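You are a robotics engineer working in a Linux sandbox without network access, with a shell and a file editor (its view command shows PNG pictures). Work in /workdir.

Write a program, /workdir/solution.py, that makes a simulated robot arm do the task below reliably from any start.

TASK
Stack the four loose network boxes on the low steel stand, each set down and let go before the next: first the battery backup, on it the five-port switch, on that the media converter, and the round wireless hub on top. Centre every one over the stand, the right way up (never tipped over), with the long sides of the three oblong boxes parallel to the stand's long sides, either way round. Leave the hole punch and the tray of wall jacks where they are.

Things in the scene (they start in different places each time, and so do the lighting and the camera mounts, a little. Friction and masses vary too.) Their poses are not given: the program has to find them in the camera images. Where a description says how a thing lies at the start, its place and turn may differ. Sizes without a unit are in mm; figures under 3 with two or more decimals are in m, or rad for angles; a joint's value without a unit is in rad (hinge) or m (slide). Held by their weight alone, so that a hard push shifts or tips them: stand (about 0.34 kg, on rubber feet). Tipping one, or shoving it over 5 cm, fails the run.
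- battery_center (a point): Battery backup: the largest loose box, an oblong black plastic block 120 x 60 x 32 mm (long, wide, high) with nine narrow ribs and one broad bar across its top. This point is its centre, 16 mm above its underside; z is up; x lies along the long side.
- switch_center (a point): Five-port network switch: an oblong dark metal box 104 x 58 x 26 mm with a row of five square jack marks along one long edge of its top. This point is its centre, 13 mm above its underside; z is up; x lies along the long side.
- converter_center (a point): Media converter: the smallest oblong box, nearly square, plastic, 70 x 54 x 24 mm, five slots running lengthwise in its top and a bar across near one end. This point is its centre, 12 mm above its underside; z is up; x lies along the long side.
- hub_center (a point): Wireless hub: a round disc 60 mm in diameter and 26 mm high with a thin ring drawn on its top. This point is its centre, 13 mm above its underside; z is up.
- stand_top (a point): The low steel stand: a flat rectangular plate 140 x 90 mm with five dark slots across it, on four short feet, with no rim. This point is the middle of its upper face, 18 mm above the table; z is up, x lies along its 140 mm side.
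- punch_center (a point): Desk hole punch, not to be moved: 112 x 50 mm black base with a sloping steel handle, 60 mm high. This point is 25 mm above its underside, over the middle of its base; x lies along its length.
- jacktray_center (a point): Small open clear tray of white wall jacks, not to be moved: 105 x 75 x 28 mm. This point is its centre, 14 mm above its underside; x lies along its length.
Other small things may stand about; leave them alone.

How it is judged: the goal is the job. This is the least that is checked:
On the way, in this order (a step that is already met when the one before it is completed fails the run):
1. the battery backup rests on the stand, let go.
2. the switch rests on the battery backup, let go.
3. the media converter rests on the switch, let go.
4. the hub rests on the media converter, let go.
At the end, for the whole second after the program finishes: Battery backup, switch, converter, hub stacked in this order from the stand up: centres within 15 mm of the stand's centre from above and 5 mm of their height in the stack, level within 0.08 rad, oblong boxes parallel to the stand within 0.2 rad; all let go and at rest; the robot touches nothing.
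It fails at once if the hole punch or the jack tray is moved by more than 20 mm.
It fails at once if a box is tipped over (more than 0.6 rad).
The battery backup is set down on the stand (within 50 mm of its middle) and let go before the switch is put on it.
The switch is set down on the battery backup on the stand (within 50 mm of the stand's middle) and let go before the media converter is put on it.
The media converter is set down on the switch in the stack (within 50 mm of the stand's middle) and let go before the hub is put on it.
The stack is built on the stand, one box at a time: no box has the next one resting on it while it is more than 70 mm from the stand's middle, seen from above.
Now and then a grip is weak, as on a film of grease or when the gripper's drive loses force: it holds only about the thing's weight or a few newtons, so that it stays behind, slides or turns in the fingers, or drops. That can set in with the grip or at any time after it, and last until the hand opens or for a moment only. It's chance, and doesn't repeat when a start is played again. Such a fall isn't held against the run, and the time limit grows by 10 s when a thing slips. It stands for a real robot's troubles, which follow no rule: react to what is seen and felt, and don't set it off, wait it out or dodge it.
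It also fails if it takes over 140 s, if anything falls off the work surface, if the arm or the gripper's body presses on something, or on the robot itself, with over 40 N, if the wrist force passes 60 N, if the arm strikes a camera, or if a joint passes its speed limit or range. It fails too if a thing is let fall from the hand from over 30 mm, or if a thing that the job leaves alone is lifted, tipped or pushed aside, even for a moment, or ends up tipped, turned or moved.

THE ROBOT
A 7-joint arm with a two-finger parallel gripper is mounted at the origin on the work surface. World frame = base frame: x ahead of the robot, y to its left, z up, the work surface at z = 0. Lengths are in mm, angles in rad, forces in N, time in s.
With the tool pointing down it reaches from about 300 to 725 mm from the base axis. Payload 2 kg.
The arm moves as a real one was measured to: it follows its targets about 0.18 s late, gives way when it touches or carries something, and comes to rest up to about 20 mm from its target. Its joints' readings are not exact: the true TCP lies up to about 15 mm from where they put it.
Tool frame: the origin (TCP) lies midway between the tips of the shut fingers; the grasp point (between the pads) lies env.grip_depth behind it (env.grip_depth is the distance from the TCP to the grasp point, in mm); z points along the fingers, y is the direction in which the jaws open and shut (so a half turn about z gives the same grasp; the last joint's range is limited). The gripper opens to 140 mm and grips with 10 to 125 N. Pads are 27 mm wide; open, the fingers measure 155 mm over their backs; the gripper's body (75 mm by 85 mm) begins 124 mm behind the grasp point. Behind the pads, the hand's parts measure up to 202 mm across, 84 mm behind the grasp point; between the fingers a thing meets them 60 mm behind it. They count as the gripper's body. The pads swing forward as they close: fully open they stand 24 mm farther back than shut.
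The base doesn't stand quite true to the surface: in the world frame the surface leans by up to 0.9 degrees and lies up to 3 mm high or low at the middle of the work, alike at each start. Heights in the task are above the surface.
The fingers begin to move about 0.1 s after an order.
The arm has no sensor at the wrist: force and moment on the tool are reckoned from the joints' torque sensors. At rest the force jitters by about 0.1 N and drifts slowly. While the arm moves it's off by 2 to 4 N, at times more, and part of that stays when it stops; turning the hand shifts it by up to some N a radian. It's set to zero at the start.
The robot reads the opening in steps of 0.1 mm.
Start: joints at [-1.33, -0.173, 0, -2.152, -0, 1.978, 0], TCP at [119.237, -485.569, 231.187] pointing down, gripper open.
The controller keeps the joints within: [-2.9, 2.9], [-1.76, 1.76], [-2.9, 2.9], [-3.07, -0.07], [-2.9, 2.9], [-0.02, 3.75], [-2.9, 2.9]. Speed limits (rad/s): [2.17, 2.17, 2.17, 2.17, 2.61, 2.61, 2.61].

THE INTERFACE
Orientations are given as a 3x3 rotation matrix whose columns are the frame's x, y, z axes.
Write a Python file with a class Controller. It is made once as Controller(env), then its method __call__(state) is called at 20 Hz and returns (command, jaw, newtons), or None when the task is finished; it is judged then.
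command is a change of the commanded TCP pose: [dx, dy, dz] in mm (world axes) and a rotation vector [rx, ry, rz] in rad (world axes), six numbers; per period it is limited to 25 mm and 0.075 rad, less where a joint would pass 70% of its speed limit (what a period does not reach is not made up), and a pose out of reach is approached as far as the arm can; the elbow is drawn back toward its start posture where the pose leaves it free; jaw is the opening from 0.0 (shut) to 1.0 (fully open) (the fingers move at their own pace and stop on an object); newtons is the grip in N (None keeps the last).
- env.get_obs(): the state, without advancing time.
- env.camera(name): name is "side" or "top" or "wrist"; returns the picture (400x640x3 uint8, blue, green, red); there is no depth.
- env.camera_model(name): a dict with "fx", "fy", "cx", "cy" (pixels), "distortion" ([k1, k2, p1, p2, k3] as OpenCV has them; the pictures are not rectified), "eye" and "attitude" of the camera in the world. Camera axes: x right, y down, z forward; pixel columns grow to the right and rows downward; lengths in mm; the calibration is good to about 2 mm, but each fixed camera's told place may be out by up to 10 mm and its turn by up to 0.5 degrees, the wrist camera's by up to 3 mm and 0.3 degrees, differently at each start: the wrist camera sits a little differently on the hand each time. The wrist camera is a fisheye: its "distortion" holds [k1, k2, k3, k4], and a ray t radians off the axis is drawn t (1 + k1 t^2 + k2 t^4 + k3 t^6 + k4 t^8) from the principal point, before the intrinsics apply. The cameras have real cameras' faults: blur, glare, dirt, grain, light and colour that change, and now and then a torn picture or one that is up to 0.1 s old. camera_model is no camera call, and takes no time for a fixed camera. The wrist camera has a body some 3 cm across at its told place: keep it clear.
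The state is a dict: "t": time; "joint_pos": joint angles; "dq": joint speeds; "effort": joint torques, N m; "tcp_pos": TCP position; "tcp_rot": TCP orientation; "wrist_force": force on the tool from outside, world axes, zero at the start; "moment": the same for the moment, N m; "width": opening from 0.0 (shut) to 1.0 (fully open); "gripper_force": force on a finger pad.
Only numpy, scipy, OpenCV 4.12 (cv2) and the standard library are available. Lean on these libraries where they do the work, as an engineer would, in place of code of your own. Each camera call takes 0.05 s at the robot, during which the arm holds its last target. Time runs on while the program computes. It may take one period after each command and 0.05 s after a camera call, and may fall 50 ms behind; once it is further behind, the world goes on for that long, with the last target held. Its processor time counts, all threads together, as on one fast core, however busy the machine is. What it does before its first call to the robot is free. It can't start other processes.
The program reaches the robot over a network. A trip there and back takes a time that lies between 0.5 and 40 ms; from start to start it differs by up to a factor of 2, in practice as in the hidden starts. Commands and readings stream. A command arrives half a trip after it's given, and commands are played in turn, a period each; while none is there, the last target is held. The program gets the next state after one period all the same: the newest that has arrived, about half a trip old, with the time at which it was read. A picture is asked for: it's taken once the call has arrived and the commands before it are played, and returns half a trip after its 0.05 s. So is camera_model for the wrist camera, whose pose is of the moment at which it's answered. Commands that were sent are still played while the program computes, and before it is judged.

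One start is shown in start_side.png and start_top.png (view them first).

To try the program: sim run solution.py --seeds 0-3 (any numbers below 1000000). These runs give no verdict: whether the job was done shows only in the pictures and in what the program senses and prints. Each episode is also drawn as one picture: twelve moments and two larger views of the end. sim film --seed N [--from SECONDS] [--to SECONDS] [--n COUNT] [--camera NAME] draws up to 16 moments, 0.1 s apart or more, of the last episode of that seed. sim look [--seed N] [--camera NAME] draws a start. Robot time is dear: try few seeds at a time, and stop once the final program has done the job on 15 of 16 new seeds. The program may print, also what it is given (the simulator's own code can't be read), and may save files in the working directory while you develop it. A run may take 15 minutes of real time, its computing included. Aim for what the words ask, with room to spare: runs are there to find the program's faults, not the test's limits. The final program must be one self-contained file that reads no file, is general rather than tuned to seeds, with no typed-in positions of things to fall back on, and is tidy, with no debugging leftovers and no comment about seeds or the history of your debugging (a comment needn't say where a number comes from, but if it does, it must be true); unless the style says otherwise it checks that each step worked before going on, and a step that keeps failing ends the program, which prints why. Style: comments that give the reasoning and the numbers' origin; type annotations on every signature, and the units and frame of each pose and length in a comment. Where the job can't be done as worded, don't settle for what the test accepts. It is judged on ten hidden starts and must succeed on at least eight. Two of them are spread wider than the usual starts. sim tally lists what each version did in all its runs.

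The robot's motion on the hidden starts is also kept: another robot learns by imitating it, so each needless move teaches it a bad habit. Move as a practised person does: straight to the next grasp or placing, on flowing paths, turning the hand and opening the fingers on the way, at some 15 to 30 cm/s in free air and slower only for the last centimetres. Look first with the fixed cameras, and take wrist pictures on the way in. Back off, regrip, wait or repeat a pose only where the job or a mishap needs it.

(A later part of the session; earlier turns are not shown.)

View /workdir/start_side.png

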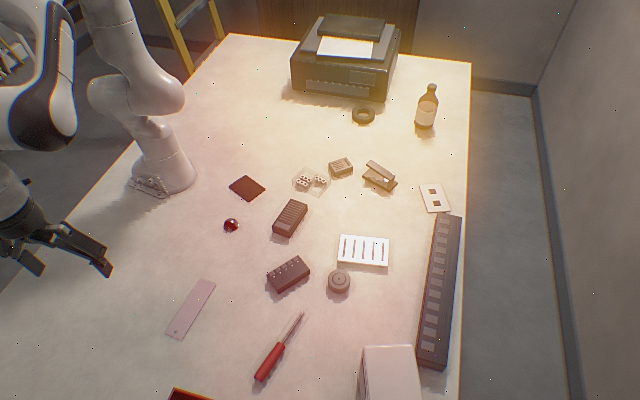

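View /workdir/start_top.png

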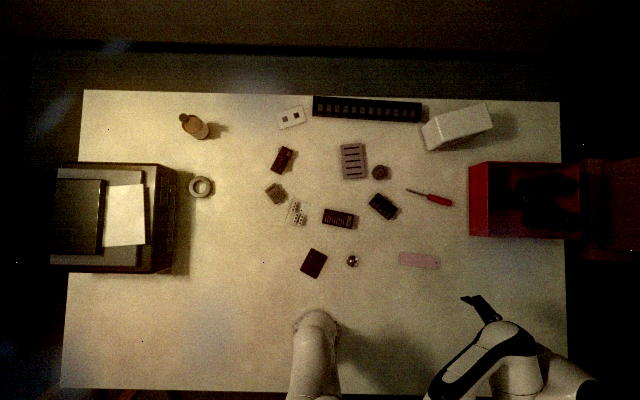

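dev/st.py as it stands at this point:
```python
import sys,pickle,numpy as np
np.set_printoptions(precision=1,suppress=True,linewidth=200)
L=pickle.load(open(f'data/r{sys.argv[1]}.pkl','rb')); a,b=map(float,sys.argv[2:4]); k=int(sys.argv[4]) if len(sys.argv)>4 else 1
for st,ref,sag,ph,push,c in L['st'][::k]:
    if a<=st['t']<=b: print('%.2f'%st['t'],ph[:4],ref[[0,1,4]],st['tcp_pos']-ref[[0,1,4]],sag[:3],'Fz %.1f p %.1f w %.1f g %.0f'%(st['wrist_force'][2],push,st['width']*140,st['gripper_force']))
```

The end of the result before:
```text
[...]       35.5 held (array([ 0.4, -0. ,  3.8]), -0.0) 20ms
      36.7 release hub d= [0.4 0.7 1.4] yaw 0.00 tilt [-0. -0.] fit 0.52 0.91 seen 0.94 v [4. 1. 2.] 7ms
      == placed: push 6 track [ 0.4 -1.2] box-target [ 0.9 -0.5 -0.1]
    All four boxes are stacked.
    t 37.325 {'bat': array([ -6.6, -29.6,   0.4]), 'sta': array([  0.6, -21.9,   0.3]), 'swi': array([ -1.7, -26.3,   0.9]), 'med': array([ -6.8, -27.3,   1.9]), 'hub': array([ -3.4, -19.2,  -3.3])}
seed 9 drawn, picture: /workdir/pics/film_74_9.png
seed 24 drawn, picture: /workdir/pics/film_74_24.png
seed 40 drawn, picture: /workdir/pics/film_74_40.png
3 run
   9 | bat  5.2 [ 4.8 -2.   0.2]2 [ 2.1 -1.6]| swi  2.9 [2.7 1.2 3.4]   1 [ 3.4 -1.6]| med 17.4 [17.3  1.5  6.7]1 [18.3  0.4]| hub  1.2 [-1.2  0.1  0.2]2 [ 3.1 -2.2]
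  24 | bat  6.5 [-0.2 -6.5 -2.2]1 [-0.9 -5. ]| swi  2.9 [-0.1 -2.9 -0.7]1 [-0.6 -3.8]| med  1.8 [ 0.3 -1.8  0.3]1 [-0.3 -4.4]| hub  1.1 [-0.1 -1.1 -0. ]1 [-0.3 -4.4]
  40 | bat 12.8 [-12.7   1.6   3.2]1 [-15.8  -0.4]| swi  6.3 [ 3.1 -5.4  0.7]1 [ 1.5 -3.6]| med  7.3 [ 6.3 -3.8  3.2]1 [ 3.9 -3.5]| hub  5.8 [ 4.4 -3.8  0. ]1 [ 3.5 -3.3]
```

```bash
cd /workdir && python3 dev/st.py 24 6.5 14.2 1 | cut -c1-130; sim film --seed 24 --from 7 --to 12.5 --n 16 --camera side
```

```text
6.52 pick [ 620.3 -315.9   45.8] [-4.5  3.8 -0.1] [-4.   4.2 -4.8] Fz -0.8 p -0.6 w 73.0 g 0
6.57 pick [ 620.3 -315.9   41.1] [-3.2  2.4  6. ] [-4.1  4.2 -4.2] Fz 0.3 p 0.5 w 73.0 g 0
6.62 pick [ 620.3 -315.9   36.1] [-1.6  1.  12.5] [-4.1  4.1 -3.7] Fz 0.4 p 0.7 w 73.0 g 0
6.67 pick [ 620.3 -315.9   31.6] [-0.4  0.  18.3] [-3.9  3.9 -3.3] Fz 0.4 p 0.8 w 73.0 g 0
6.72 pick [ 620.3 -315.9   27.5] [-0.  -0.3 22.6] [-3.8  3.8 -3.1] Fz 0.5 p 1.1 w 73.0 g 0
6.77 pick [ 620.3 -315.9   23.7] [-0.4 -0.1 25.1] [-3.9  3.8 -2.9] Fz 0.4 p 1.0 w 73.0 g 0
6.82 pick [ 620.3 -315.9   20.2] [-0.6  0.1 25.7] [-4.   3.9 -2.8] Fz 0.1 p 0.5 w 73.0 g 0
6.87 pick [ 620.3 -315.9   16.9] [-0.7  0.3 24.9] [-4.1  4.  -2.6] Fz 0.7 p 1.1 w 73.0 g 0
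6.92 pick [ 620.3 -315.9   13.9] [-0.7  0.3 23. ] [-4.2  4.  -2.5] Fz -0.2 p -0.2 w 73.0 g 0
6.97 pick [ 620.3 -315.9   11.2] [-0.7  0.3 20.4] [-4.2  4.  -2.5] Fz 0.3 p 0.0 w 73.0 g 0
7.02 pick [ 620.3 -315.9    9. ] [-0.8  0.1 17.3] [-4.3  4.  -2.6] Fz 0.4 p 0.0 w 73.0 g 0
7.07 pick [ 620.3 -315.9    8.3] [-0.9 -0.2 13.1] [-4.4  4.  -2.8] Fz 0.1 p -0.3 w 73.0 g 0
7.12 pick [ 620.3 -315.9    8. ] [-1.  -0.6  8.9] [-4.4  3.9 -3.1] Fz -1.2 p -1.5 w 73.0 g 0
7.17 pick [ 620.3 -315.9    8. ] [-1.2 -1.   5.1] [-4.4  3.9 -3.1] Fz -0.6 p -0.9 w 73.0 g 0
7.22 pick [ 620.3 -315.9    8. ] [-1.4 -1.3  2.1] [-4.4  3.9 -3.1] Fz -0.1 p -0.5 w 73.0 g 0
7.27 pick [ 620.3 -315.9    8. ] [-1.6 -1.4  0.2] [-4.4  3.9 -3.1] Fz -0.2 p -0.5 w 73.0 g 0
7.32 pick [ 620.3 -315.9    8. ] [-1.7 -1.4 -0.7] [-4.4  3.9 -3.1] Fz -0.5 p -0.7 w 68.9 g 0
7.37 pick [ 620.3 -315.9    8. ] [-1.5 -1.2 -0.5] [-4.4  3.9 -3.1] Fz 1.8 p 1.7 w 58.4 g 40
7.42 lift [ 620.3 -315.9   10.5] [-0.3 -1.5 -1.9] [-4.5  3.6 -2.9] Fz -3.7 p -3.7 w 58.4 g 43
7.47 lift [ 620.3 -315.9   15.5] [-0.6 -1.3 -7.5] [-4.6  3.4 -3. ] Fz -4.6 p -4.4 w 58.4 g 43
7.52 lift [ 620.3 -315.9   23. ] [ -0.7  -1.3 -15.4] [-4.7  3.2 -3.1] Fz -2.8 p -2.6 w 58.4 g 43
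7.57 lift [ 620.3 -315.9   33. ] [ -0.6  -1.5 -25.4] [-4.8  3.  -3.2] Fz -2.6 p -2.5 w 58.4 g 44
7.62 lift [ 620.3 -315.9   45.5] [ -0.4  -1.6 -37.7] [-4.8  2.9 -3.3] Fz -2.7 p -2.3 w 58.4 g 44
7.67 lift [ 620.3 -315.9   57.4] [  0.1  -1.8 -48.9] [-4.7  2.7 -3.6] Fz -4.7 p -4.1 w 58.4 g 44
7.72 carr [ 619.  -315.5   68.2] [  2.3  -2.6 -57.6] [-4.5  2.4 -4. ] Fz -5.2 p -4.7 w 58.4 g 42
7.77 carr [ 615.2 -314.4   77.7] [  6.6  -4.1 -62.3] [-4.3  2.2 -4.4] Fz -6.8 p -5.3 w 58.4 g 37
7.82 carr [ 609.2 -312.6   85.8] [ 13.2  -6.3 -62.5] [-4.2  2.  -4.6] Fz -4.6 p -1.9 w 58.3 g 31
7.87 carr [ 601.2 -310.3   92.6] [ 21.9  -8.8 -58.7] [-4.1  1.9 -4.7] Fz -3.6 p -0.9 w 57.6 g 28
7.92 reco [ 593.9 -308.1  101.8] [ 31.2 -12.8 -54.8] [-3.9  1.8 -4.7] Fz -0.8 p 2.5 w 37.8 g 0
7.97 reco [ 588.  -306.4  110.2] [ 37.  -14.6 -49.4] [-3.8  1.6 -4.7] Fz -0.4 p 3.7 w 17.6 g 0
8.02 reco [ 583.3 -305.   117.3] [ 40.6 -15.5 -43. ] [-3.6  1.5 -4.6] Fz 0.0 p 4.6 w 1.3 g 0
8.07 reco [ 580.  -304.   122.9] [ 41.2 -15.6 -36.2] [-3.4  1.4 -4.4] Fz 0.3 p 4.4 w 4.3 g 0
8.12 reco [ 578.  -303.4  127.1] [ 38.1 -14.6 -29.1] [-3.1  1.2 -4.1] Fz 0.2 p 4.3 w 16.3 g 0
8.17 reco [ 577.4 -303.2  129. ] [ 32.7 -12.8 -20.9] [-2.8  1.  -3.7] Fz -0.6 p 3.5 w 28.8 g 0
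8.22 reco [ 577.4 -303.2  129.7] [ 26.6 -10.8 -12.7] [-2.4  0.8 -3.3] Fz 0.7 p 4.8 w 41.3 g 0
8.27 reco [ 577.4 -303.2  129.9] [21.1 -9.  -5.7] [-2.   0.6 -2.8] Fz 0.1 p 2.3 w 53.8 g 0
8.32 reco [ 577.4 -303.2  130. ] [16.5 -7.6 -0.2] [-1.5  0.3 -2.2] Fz 0.9 p 1.6 w 66.3 g 0
8.37 reco [ 577.4 -303.2  130. ] [13.1 -6.6  3.4] [-0.7 -0.1 -1.5] Fz 0.4 p 0.9 w 77.0 g 0
8.42 pick [ 578.7 -303.5  127.5] [ 9.3 -5.5  7.5] [ 0.3 -0.8 -1. ] Fz 0.1 p -0.7 w 78.0 g 0
8.67 pick [ 582.2 -304.2  122.5] [-2.7 -1.3  6. ] [ 0.4 -1.1 -1.4] Fz -0.1 p -0.2 w 78.0 g 0
8.72 pick [ 587.3 -305.3  115.1] [-8.5  0.1 12.7] [ 0.5 -1.3 -1.6] Fz -0.2 p -0.5 w 78.0 g 0
8.77 pick [ 593.5 -306.6  107.4] [-14.9   1.6  20.1] [ 0.4 -1.5 -1.8] Fz -0.3 p -0.5 w 74.5 g 0
8.82 pick [ 600.1 -308.   100.4] [-21.2   3.2  26.7] [ 0.5 -1.6 -1.8] Fz 0.4 p 0.3 w 73.0 g 0
8.87 pick [ 606.6 -309.4   94.2] [-26.2   4.6  31.7] [ 0.6 -1.7 -1.8] Fz 1.1 p 1.1 w 73.0 g 0
8.92 pick [ 612.4 -310.6   85.4] [-29.8   5.8  37.3] [ 0.8 -1.7 -1.9] Fz 3.0 p 3.0 w 73.0 g 0
8.97 pick [ 616.9 -311.5   77. ] [-31.7   6.7  40.8] [ 0.8 -1.6 -2. ] Fz 1.5 p 1.5 w 73.0 g 0
9.02 pick [ 619.5 -312.1   69.2] [-31.1   7.   42.3] [ 0.7 -1.5 -2.1] Fz 0.5 p 0.5 w 73.0 g 0
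9.07 pick [ 619.9 -312.2   62.1] [-27.4   6.3  42.3] [ 0.5 -1.5 -2.2] Fz 0.1 p 0.1 w 73.0 g 0
9.12 pick [ 619.9 -312.2   56.3] [-22.6   5.3  40. ] [ 0.2 -1.4 -2.3] Fz 1.7 p 1.7 w 73.0 g 0
9.17 pick [ 619.9 -312.2   51.8] [-17.8   4.3  35.4] [ 0.  -1.3 -2.4] Fz -1.1 p -1.2 w 73.0 g 0
9.22 pick [ 619.9 -312.2   49.6] [-13.6   3.7  28.2] [-0.2 -1.2 -2.6] Fz -0.3 p -0.7 w 73.0 g 0
9.27 pick [ 619.9 -312.1   49. ] [-10.6   3.6  19.1] [-0.6 -1.  -3.1] Fz -0.1 p -1.7 w 73.0 g 0
9.46 pick [ 619.9 -311.9   48.8] [-7.4  5.9 -5.4] [-1.4 -0.3 -4.1] Fz -1.1 p -1.9 w 73.0 g 0
9.51 pick [ 620.  -311.6   48.7] [-7.1  5.6 -6.8] [-2.3  0.5 -5.2] Fz -0.9 p -1.7 w 73.0 g 0
9.56 pick [ 620.  -311.4   48.7] [-6.5  5.1 -6.5] [-3.2  1.4 -6.2] Fz -0.9 p -1.2 w 73.0 g 0
9.61 pick [ 620.  -311.3   48.7] [-5.2  4.3 -5.2] [-3.7  1.9 -6.7] Fz -1.0 p -1.0 w 73.0 g 0
9.66 pick [ 620.  -311.3   46.2] [-3.5  3.4 -1. ] [-3.8  2.2 -6.8] Fz -0.2 p -0.0 w 73.0 g 0
9.71 pick [ 620.  -311.3   41.2] [-1.7  2.4  5.8] [-3.6  2.2 -6.6] Fz -0.8 p -0.2 w 73.0 g 0
9.76 pick [ 620.  -311.3   36.3] [-0.   1.5 12.4] [-3.3  2.2 -6.2] Fz -0.5 p 0.4 w 73.0 g 0
9.81 pick [ 620.  -311.3   31.8] [ 1.1  0.9 18.1] [-2.9  2.1 -5.8] Fz -0.1 p 0.8 w 73.0 g 0
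9.86 pick [ 620.  -311.3   27.7] [ 1.4  0.8 22.4] [-2.7  2.1 -5.5] Fz -0.2 p 0.7 w 73.0 g 0
9.91 pick [ 620.  -311.3   23.9] [ 1.   1.  25.1] [-2.6  2.3 -5.2] Fz 0.5 p 1.4 w 73.0 g 0
9.96 pick [ 620.  -311.3   20.4] [ 0.3  1.4 26.2] [-2.8  2.5 -4.9] Fz 1.0 p 1.8 w 73.0 g 0
10.01 pick [ 620.  -311.3   17.2] [-0.1  1.8 26. ] [-2.9  2.8 -4.6] Fz 0.2 p 1.0 w 73.0 g 0
10.06 pick [ 620.  -311.3   14.3] [-0.4  2.2 24.6] [-3.   3.  -4.3] Fz 0.9 p 1.5 w 73.0 g 0
10.11 pick [ 620.  -311.3   11.6] [-0.4  2.4 22.6] [-3.   3.2 -4.1] Fz -0.5 p -0.1 w 73.0 g 0
10.16 pick [ 620.  -311.3    9.5] [-0.3  2.6 19.7] [-3.   3.4 -4. ] Fz -0.7 p -0.5 w 73.0 g 0
10.21 pick [ 620.  -311.3    8.8] [-0.2  2.6 15.6] [-3.   3.6 -3.9] Fz 1.2 p 1.4 w 73.0 g 0
10.26 pick [ 620.  -311.3    8.6] [-0.1  2.4 11.4] [-3.   3.7 -4. ] Fz 0.4 p 0.4 w 73.0 g 0
10.31 pick [ 620.  -311.3    8.5] [-0.1  2.3  7.5] [-3.   3.9 -4.1] Fz -0.1 p -0.1 w 73.0 g 0
10.36 pick [ 620.  -311.3    8.5] [-0.1  2.1  4.4] [-3.   3.9 -4.1] Fz -0.2 p -0.3 w 73.0 g 0
10.41 pick [ 620.  -311.3    8.5] [-0.3  2.   2.2] [-3.   3.9 -4.1] Fz -0.8 p -1.2 w 73.0 g 0
10.46 pick [ 620.  -311.3    8.5] [-0.5  1.8  1. ] [-3.   3.9 -4.1] Fz -0.3 p -0.8 w 73.0 g 0
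10.51 pick [ 620.  -311.3    8.5] [-0.5  1.6  0.7] [-3.   3.9 -4.1] Fz -0.4 p -0.6 w 68.9 g 0
10.56 pick [ 620.  -311.3    8.5] [0.2 0.7 1.3] [-3.   3.9 -4.1] Fz 5.0 p 4.9 w 58.4 g 40
10.61 lift [ 620.  -311.3   11. ] [ 1.   0.2 -0.2] [-2.8  3.9 -3.6] Fz -2.1 p -1.9 w 58.3 g 43
10.66 lift [ 620.  -311.3   16. ] [ 0.6  0.3 -5.9] [-2.7  4.  -3.4] Fz -3.8 p -3.6 w 58.3 g 43
10.71 lift [ 620.  -311.3   23.5] [  0.7   0.2 -13.6] [-2.6  4.  -3.2] Fz 0.4 p 0.7 w 58.3 g 43
10.76 lift [ 620.  -311.3   33.5] [  0.7   0.  -23.5] [-2.5  4.  -3.1] Fz -0.1 p 0.1 w 58.3 g 44
10.81 lift [ 620.  -311.3   46. ] [  0.8  -0.  -35.9] [-2.4  4.  -3. ] Fz -1.7 p -1.4 w 58.3 g 44
10.86 lift [ 620.  -311.3   58.2] [  1.1  -0.2 -47.5] [-2.3  3.9 -3.2] Fz -4.5 p -4.2 w 58.3 g 43
10.91 carr [ 618.7 -310.9   69. ] [  2.7  -0.8 -56.8] [-2.1  3.8 -3.6] Fz -5.7 p -5.4 w 58.3 g 42
10.96 carr [ 614.9 -309.9   78.6] [  6.5  -2.2 -62.4] [-2.   3.7 -4.2] Fz -7.0 p -6.7 w 58.2 g 41
11.01 carr [ 608.9 -308.2   86.7] [ 12.5  -4.2 -63.7] [-1.9  3.6 -4.6] Fz -6.8 p -6.5 w 57.9 g 41
11.06 carr [ 600.9 -306.1   93.6] [ 20.6  -7.1 -60.8] [-1.8  3.6 -4.8] Fz -5.6 p -4.5 w 57.1 g 40
11.11 reco [ 593.5 -304.1  102.9] [ 29.7 -11.6 -57.8] [-1.7  3.4 -4.9] Fz -1.9 p -0.0 w 40.1 g 0
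11.16 reco [ 587.5 -302.4  111.1] [ 35.1 -14.4 -52.4] [-1.6  3.3 -4.9] Fz -0.3 p 2.6 w 19.9 g 0
11.21 reco [ 582.9 -301.1  118. ] [ 38.1 -16.1 -45.5] [-1.5  3.1 -4.8] Fz -1.4 p 2.8 w 2.0 g 0
11.26 reco [ 579.6 -300.2  123.5] [ 38.4 -16.8 -37.8] [-1.4  2.9 -4.7] Fz 0.5 p 5.5 w 4.4 g 0
11.31 reco [ 577.6 -299.7  127.5] [ 35.3 -16.2 -29.8] [-1.2  2.7 -4.4] Fz -1.3 p 3.8 w 16.5 g 0
11.36 reco [ 576.9 -299.5  129.2] [ 30.  -14.7 -20.6] [-1.   2.5 -4.1] Fz 2.7 p 7.7 w 28.9 g 0
11.41 reco [ 576.9 -299.5  129.7] [ 24.1 -12.9 -11.8] [-0.7  2.2 -3.7] Fz 0.3 p 5.3 w 41.4 g 0
11.46 reco [ 576.9 -299.5  129.9] [ 18.7 -11.2  -4.4] [-0.4  1.9 -3.2] Fz 0.8 p 4.5 w 53.9 g 0
11.51 reco [ 576.9 -299.5  130. ] [14.2 -9.6  1.2] [ 0.   1.5 -2.6] Fz 0.7 p 2.3 w 66.4 g 0
11.56 reco [ 576.9 -299.5  130. ] [11.  -8.3  4.7] [ 0.6  1.  -1.8] Fz 0.6 p 1.9 w 77.0 g 0
11.61 pick [ 578.2 -299.6  127.5] [ 7.2 -7.2  8.6] [ 1.3  0.1 -1.2] Fz 1.0 p -0.5 w 78.0 g 0
11.84 pick [ 581.7 -300.   122.5] [-4.3 -2.7  6.9] [ 1.2 -0.2 -1.4] Fz -1.3 p -1.7 w 78.0 g 0
11.89 pick [ 586.8 -300.5  115.1] [-10.2  -1.7  13.5] [ 1.  -0.5 -1.7] Fz -0.1 p -0.6 w 78.0 g 0
11.94 pick [ 592.9 -301.1  107.1] [-16.6  -0.9  21. ] [ 0.8 -0.8 -1.8] Fz 0.8 p 0.2 w 74.5 g 0
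11.99 pick [ 599.3 -301.7   99.9] [-22.6  -0.2  27.8] [ 0.6 -1.  -1.8] Fz 1.3 p 0.7 w 73.0 g 0
12.04 pick [ 605.3 -302.3   93.4] [-27.1   0.2  33. ] [ 0.6 -1.3 -1.7] Fz 1.6 p 1.0 w 73.0 g 0
12.09 pick [ 610.5 -302.8   84.4] [-29.9   0.5  38.6] [ 0.7 -1.5 -1.8] Fz 1.3 p 0.8 w 73.0 g 0
12.14 pick [ 614.1 -303.1   76.1] [-30.6   1.1  41.8] [ 0.7 -1.6 -1.9] Fz 0.9 p 0.3 w 73.0 g 0
12.19 pick [ 615.5 -303.3   68.4] [-28.5   1.7  42.8] [ 0.5 -1.6 -2. ] Fz 0.5 p -0.1 w 73.0 g 0
12.24 pick [ 615.5 -303.3   61.3] [-24.1   2.2  42.3] [ 0.3 -1.5 -2.1] Fz 1.2 p 0.4 w 73.0 g 0
12.29 pick [ 615.5 -303.3   55.6] [-19.3   2.5  39.4] [ 0.1 -1.4 -2.2] Fz -0.2 p -1.1 w 73.0 g 0
12.34 pick [ 615.5 -303.3   51.3] [-14.8   2.6  34.4] [-0.1 -1.4 -2.4] Fz 0.3 p -0.5 w 73.0 g 0
12.39 pick [ 615.5 -303.2   49.6] [-11.4   2.7  26.4] [-0.4 -1.2 -2.8] Fz 0.5 p -2.1 w 73.0 g 0
12.60 pick [ 615.5 -303.1   49.3] [-8.2  4.  -4.6] [-1.1 -0.9 -3.6] Fz -1.4 p -2.4 w 73.0 g 0
12.65 pick [ 615.5 -302.9   49.2] [-8.1  3.8 -6.9] [-1.9 -0.4 -4.7] Fz -0.4 p -1.5 w 73.0 g 0
12.70 pick [ 615.5 -302.8   49.2] [-7.8  3.5 -7.3] [-3.2  0.2 -6. ] Fz -0.9 p -1.6 w 73.0 g 0
12.75 pick [ 615.5 -302.8   49.2] [-6.8  2.9 -6.4] [-4.   0.6 -6.9] Fz -1.9 p -2.4 w 73.0 g 0
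12.80 pick [ 615.5 -302.8   49.2] [-5.1  2.1 -4.7] [-4.3  0.7 -7.1] Fz -0.8 p -1.2 w 73.0 g 0
12.85 pick [ 615.5 -302.8   46.7] [-3.2  1.1 -0.4] [-4.3  0.7 -7. ] Fz -1.0 p -1.1 w 73.0 g 0
12.90 pick [ 615.5 -302.8   41.7] [-1.3  0.2  6.5] [-4.   0.5 -6.7] Fz -0.8 p -0.5 w 73.0 g 0
12.95 pick [ 615.5 -302.8   36.8] [ 0.4 -0.7 13. ] [-3.7  0.3 -6.3] Fz -0.4 p 0.2 w 73.0 g 0
13.00 pick [ 615.5 -302.8   32.3] [ 1.5 -1.2 18.5] [-3.3  0.1 -6. ] Fz -0.3 p 0.6 w 73.0 g 0
13.05 pick [ 615.5 -302.8   28.2] [ 1.6 -1.3 22.7] [-3.1 -0.1 -5.6] Fz -0.2 p 0.7 w 73.0 g 0
13.10 pick [ 615.5 -302.8   24.4] [ 1.1 -1.  25.3] [-3.1 -0.2 -5.4] Fz 0.6 p 1.6 w 73.0 g 0
13.15 pick [ 615.5 -302.8   20.9] [ 0.2 -0.6 26.3] [-3.2 -0.1 -5.1] Fz 2.2 p 3.0 w 73.0 g 0
13.20 pick [ 615.5 -302.8   17.7] [-0.7 -0.1 26. ] [-3.4 -0.  -4.8] Fz 1.2 p 2.0 w 73.0 g 0
13.25 pick [ 615.5 -302.8   14.8] [-1.2  0.2 24.6] [-3.6  0.  -4.5] Fz 1.2 p 2.0 w 73.0 g 0
13.30 pick [ 615.5 -302.8   12.1] [-1.5  0.4 22.6] [-3.7  0.1 -4.3] Fz 0.2 p 0.8 w 73.0 g 0
13.35 pick [ 615.5 -302.8   10. ] [-1.5  0.6 19.9] [-3.9  0.1 -4.1] Fz 1.2 p 1.5 w 73.0 g 0
13.40 pick [ 615.5 -302.8    9.3] [-1.4  0.6 15.9] [-3.9  0.2 -4.1] Fz 0.3 p 0.6 w 73.0 g 0
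13.45 pick [ 615.5 -302.8    9.1] [-1.2  0.6 11.7] [-4.   0.2 -4.1] Fz -0.4 p -0.5 w 73.0 g 0
13.50 pick [ 615.5 -302.8    9. ] [-1.   0.6  7.9] [-4.1  0.3 -4.2] Fz -1.7 p -2.1 w 73.0 g 0
13.55 pick [ 615.5 -302.8    9. ] [-0.9  0.7  4.7] [-4.1  0.3 -4.2] Fz -2.6 p -3.4 w 73.0 g 0
13.60 pick [ 615.5 -302.8    9. ] [-0.9  0.8  2.5] [-4.1  0.3 -4.2] Fz -1.0 p -1.9 w 73.0 g 0
13.65 pick [ 615.5 -302.8    9. ] [-0.9  0.9  1.3] [-4.1  0.3 -4.2] Fz -1.2 p -2.1 w 73.0 g 0
13.70 pick [ 615.5 -302.8    9. ] [-0.8  0.9  1. ] [-4.1  0.3 -4.2] Fz -1.2 p -2.0 w 68.9 g 0
13.75 pick [ 615.5 -302.8    9. ] [-0.1  0.4  1.6] [-4.1  0.3 -4.2] Fz 4.9 p 4.6 w 58.4 g 40
13.80 lift [ 615.5 -302.8   11.5] [0.8 0.1 0.1] [-3.9  0.3 -3.6] Fz -1.4 p -1.4 w 58.3 g 43
13.85 lift [ 615.5 -302.8   16.5] [ 0.5  0.4 -5.7] [-3.8  0.4 -3.4] Fz -1.6 p -1.0 w 58.3 g 43
13.90 lift [ 615.5 -302.8   24. ] [  0.7   0.4 -13.3] [-3.7  0.4 -3.2] Fz 3.9 p 5.0 w 58.3 g 44
13.95 lift [ 615.5 -302.8   34. ] [  0.7   0.4 -23.3] [-3.7  0.5 -3. ] Fz 0.0 p 1.1 w 58.3 g 43
14.00 lift [ 615.5 -302.8   46.5] [  0.7   0.4 -35.7] [-3.6  0.5 -3. ] Fz -1.4 p -0.2 w 58.3 g 43
14.05 lift [ 615.5 -302.8   58.7] [  0.9   0.4 -47.5] [-3.5  0.6 -3.2] Fz -4.2 p -2.8 w 58.3 g 43
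14.10 carr [ 614.1 -302.4   69.5] [  2.5  -0.1 -57.1] [-3.3  0.6 -3.7] Fz -5.8 p -4.6 w 58.3 g 43
14.15 carr [ 610.3 -301.5   79. ] [  6.3  -1.1 -63.1] [-3.2  0.5 -4.4] Fz -7.3 p -6.2 w 58.3 g 43
14.20 carr [ 604.2 -300.1   87.1] [ 12.3  -2.6 -64.8] [-3.2  0.5 -4.9] Fz -7.8 p -6.6 w 58.3 g 43
picture: /workdir/pics/part_0_24.png
```

View /workdir/pics/film_74_40.png

View /workdir/pics/film_74_9.png

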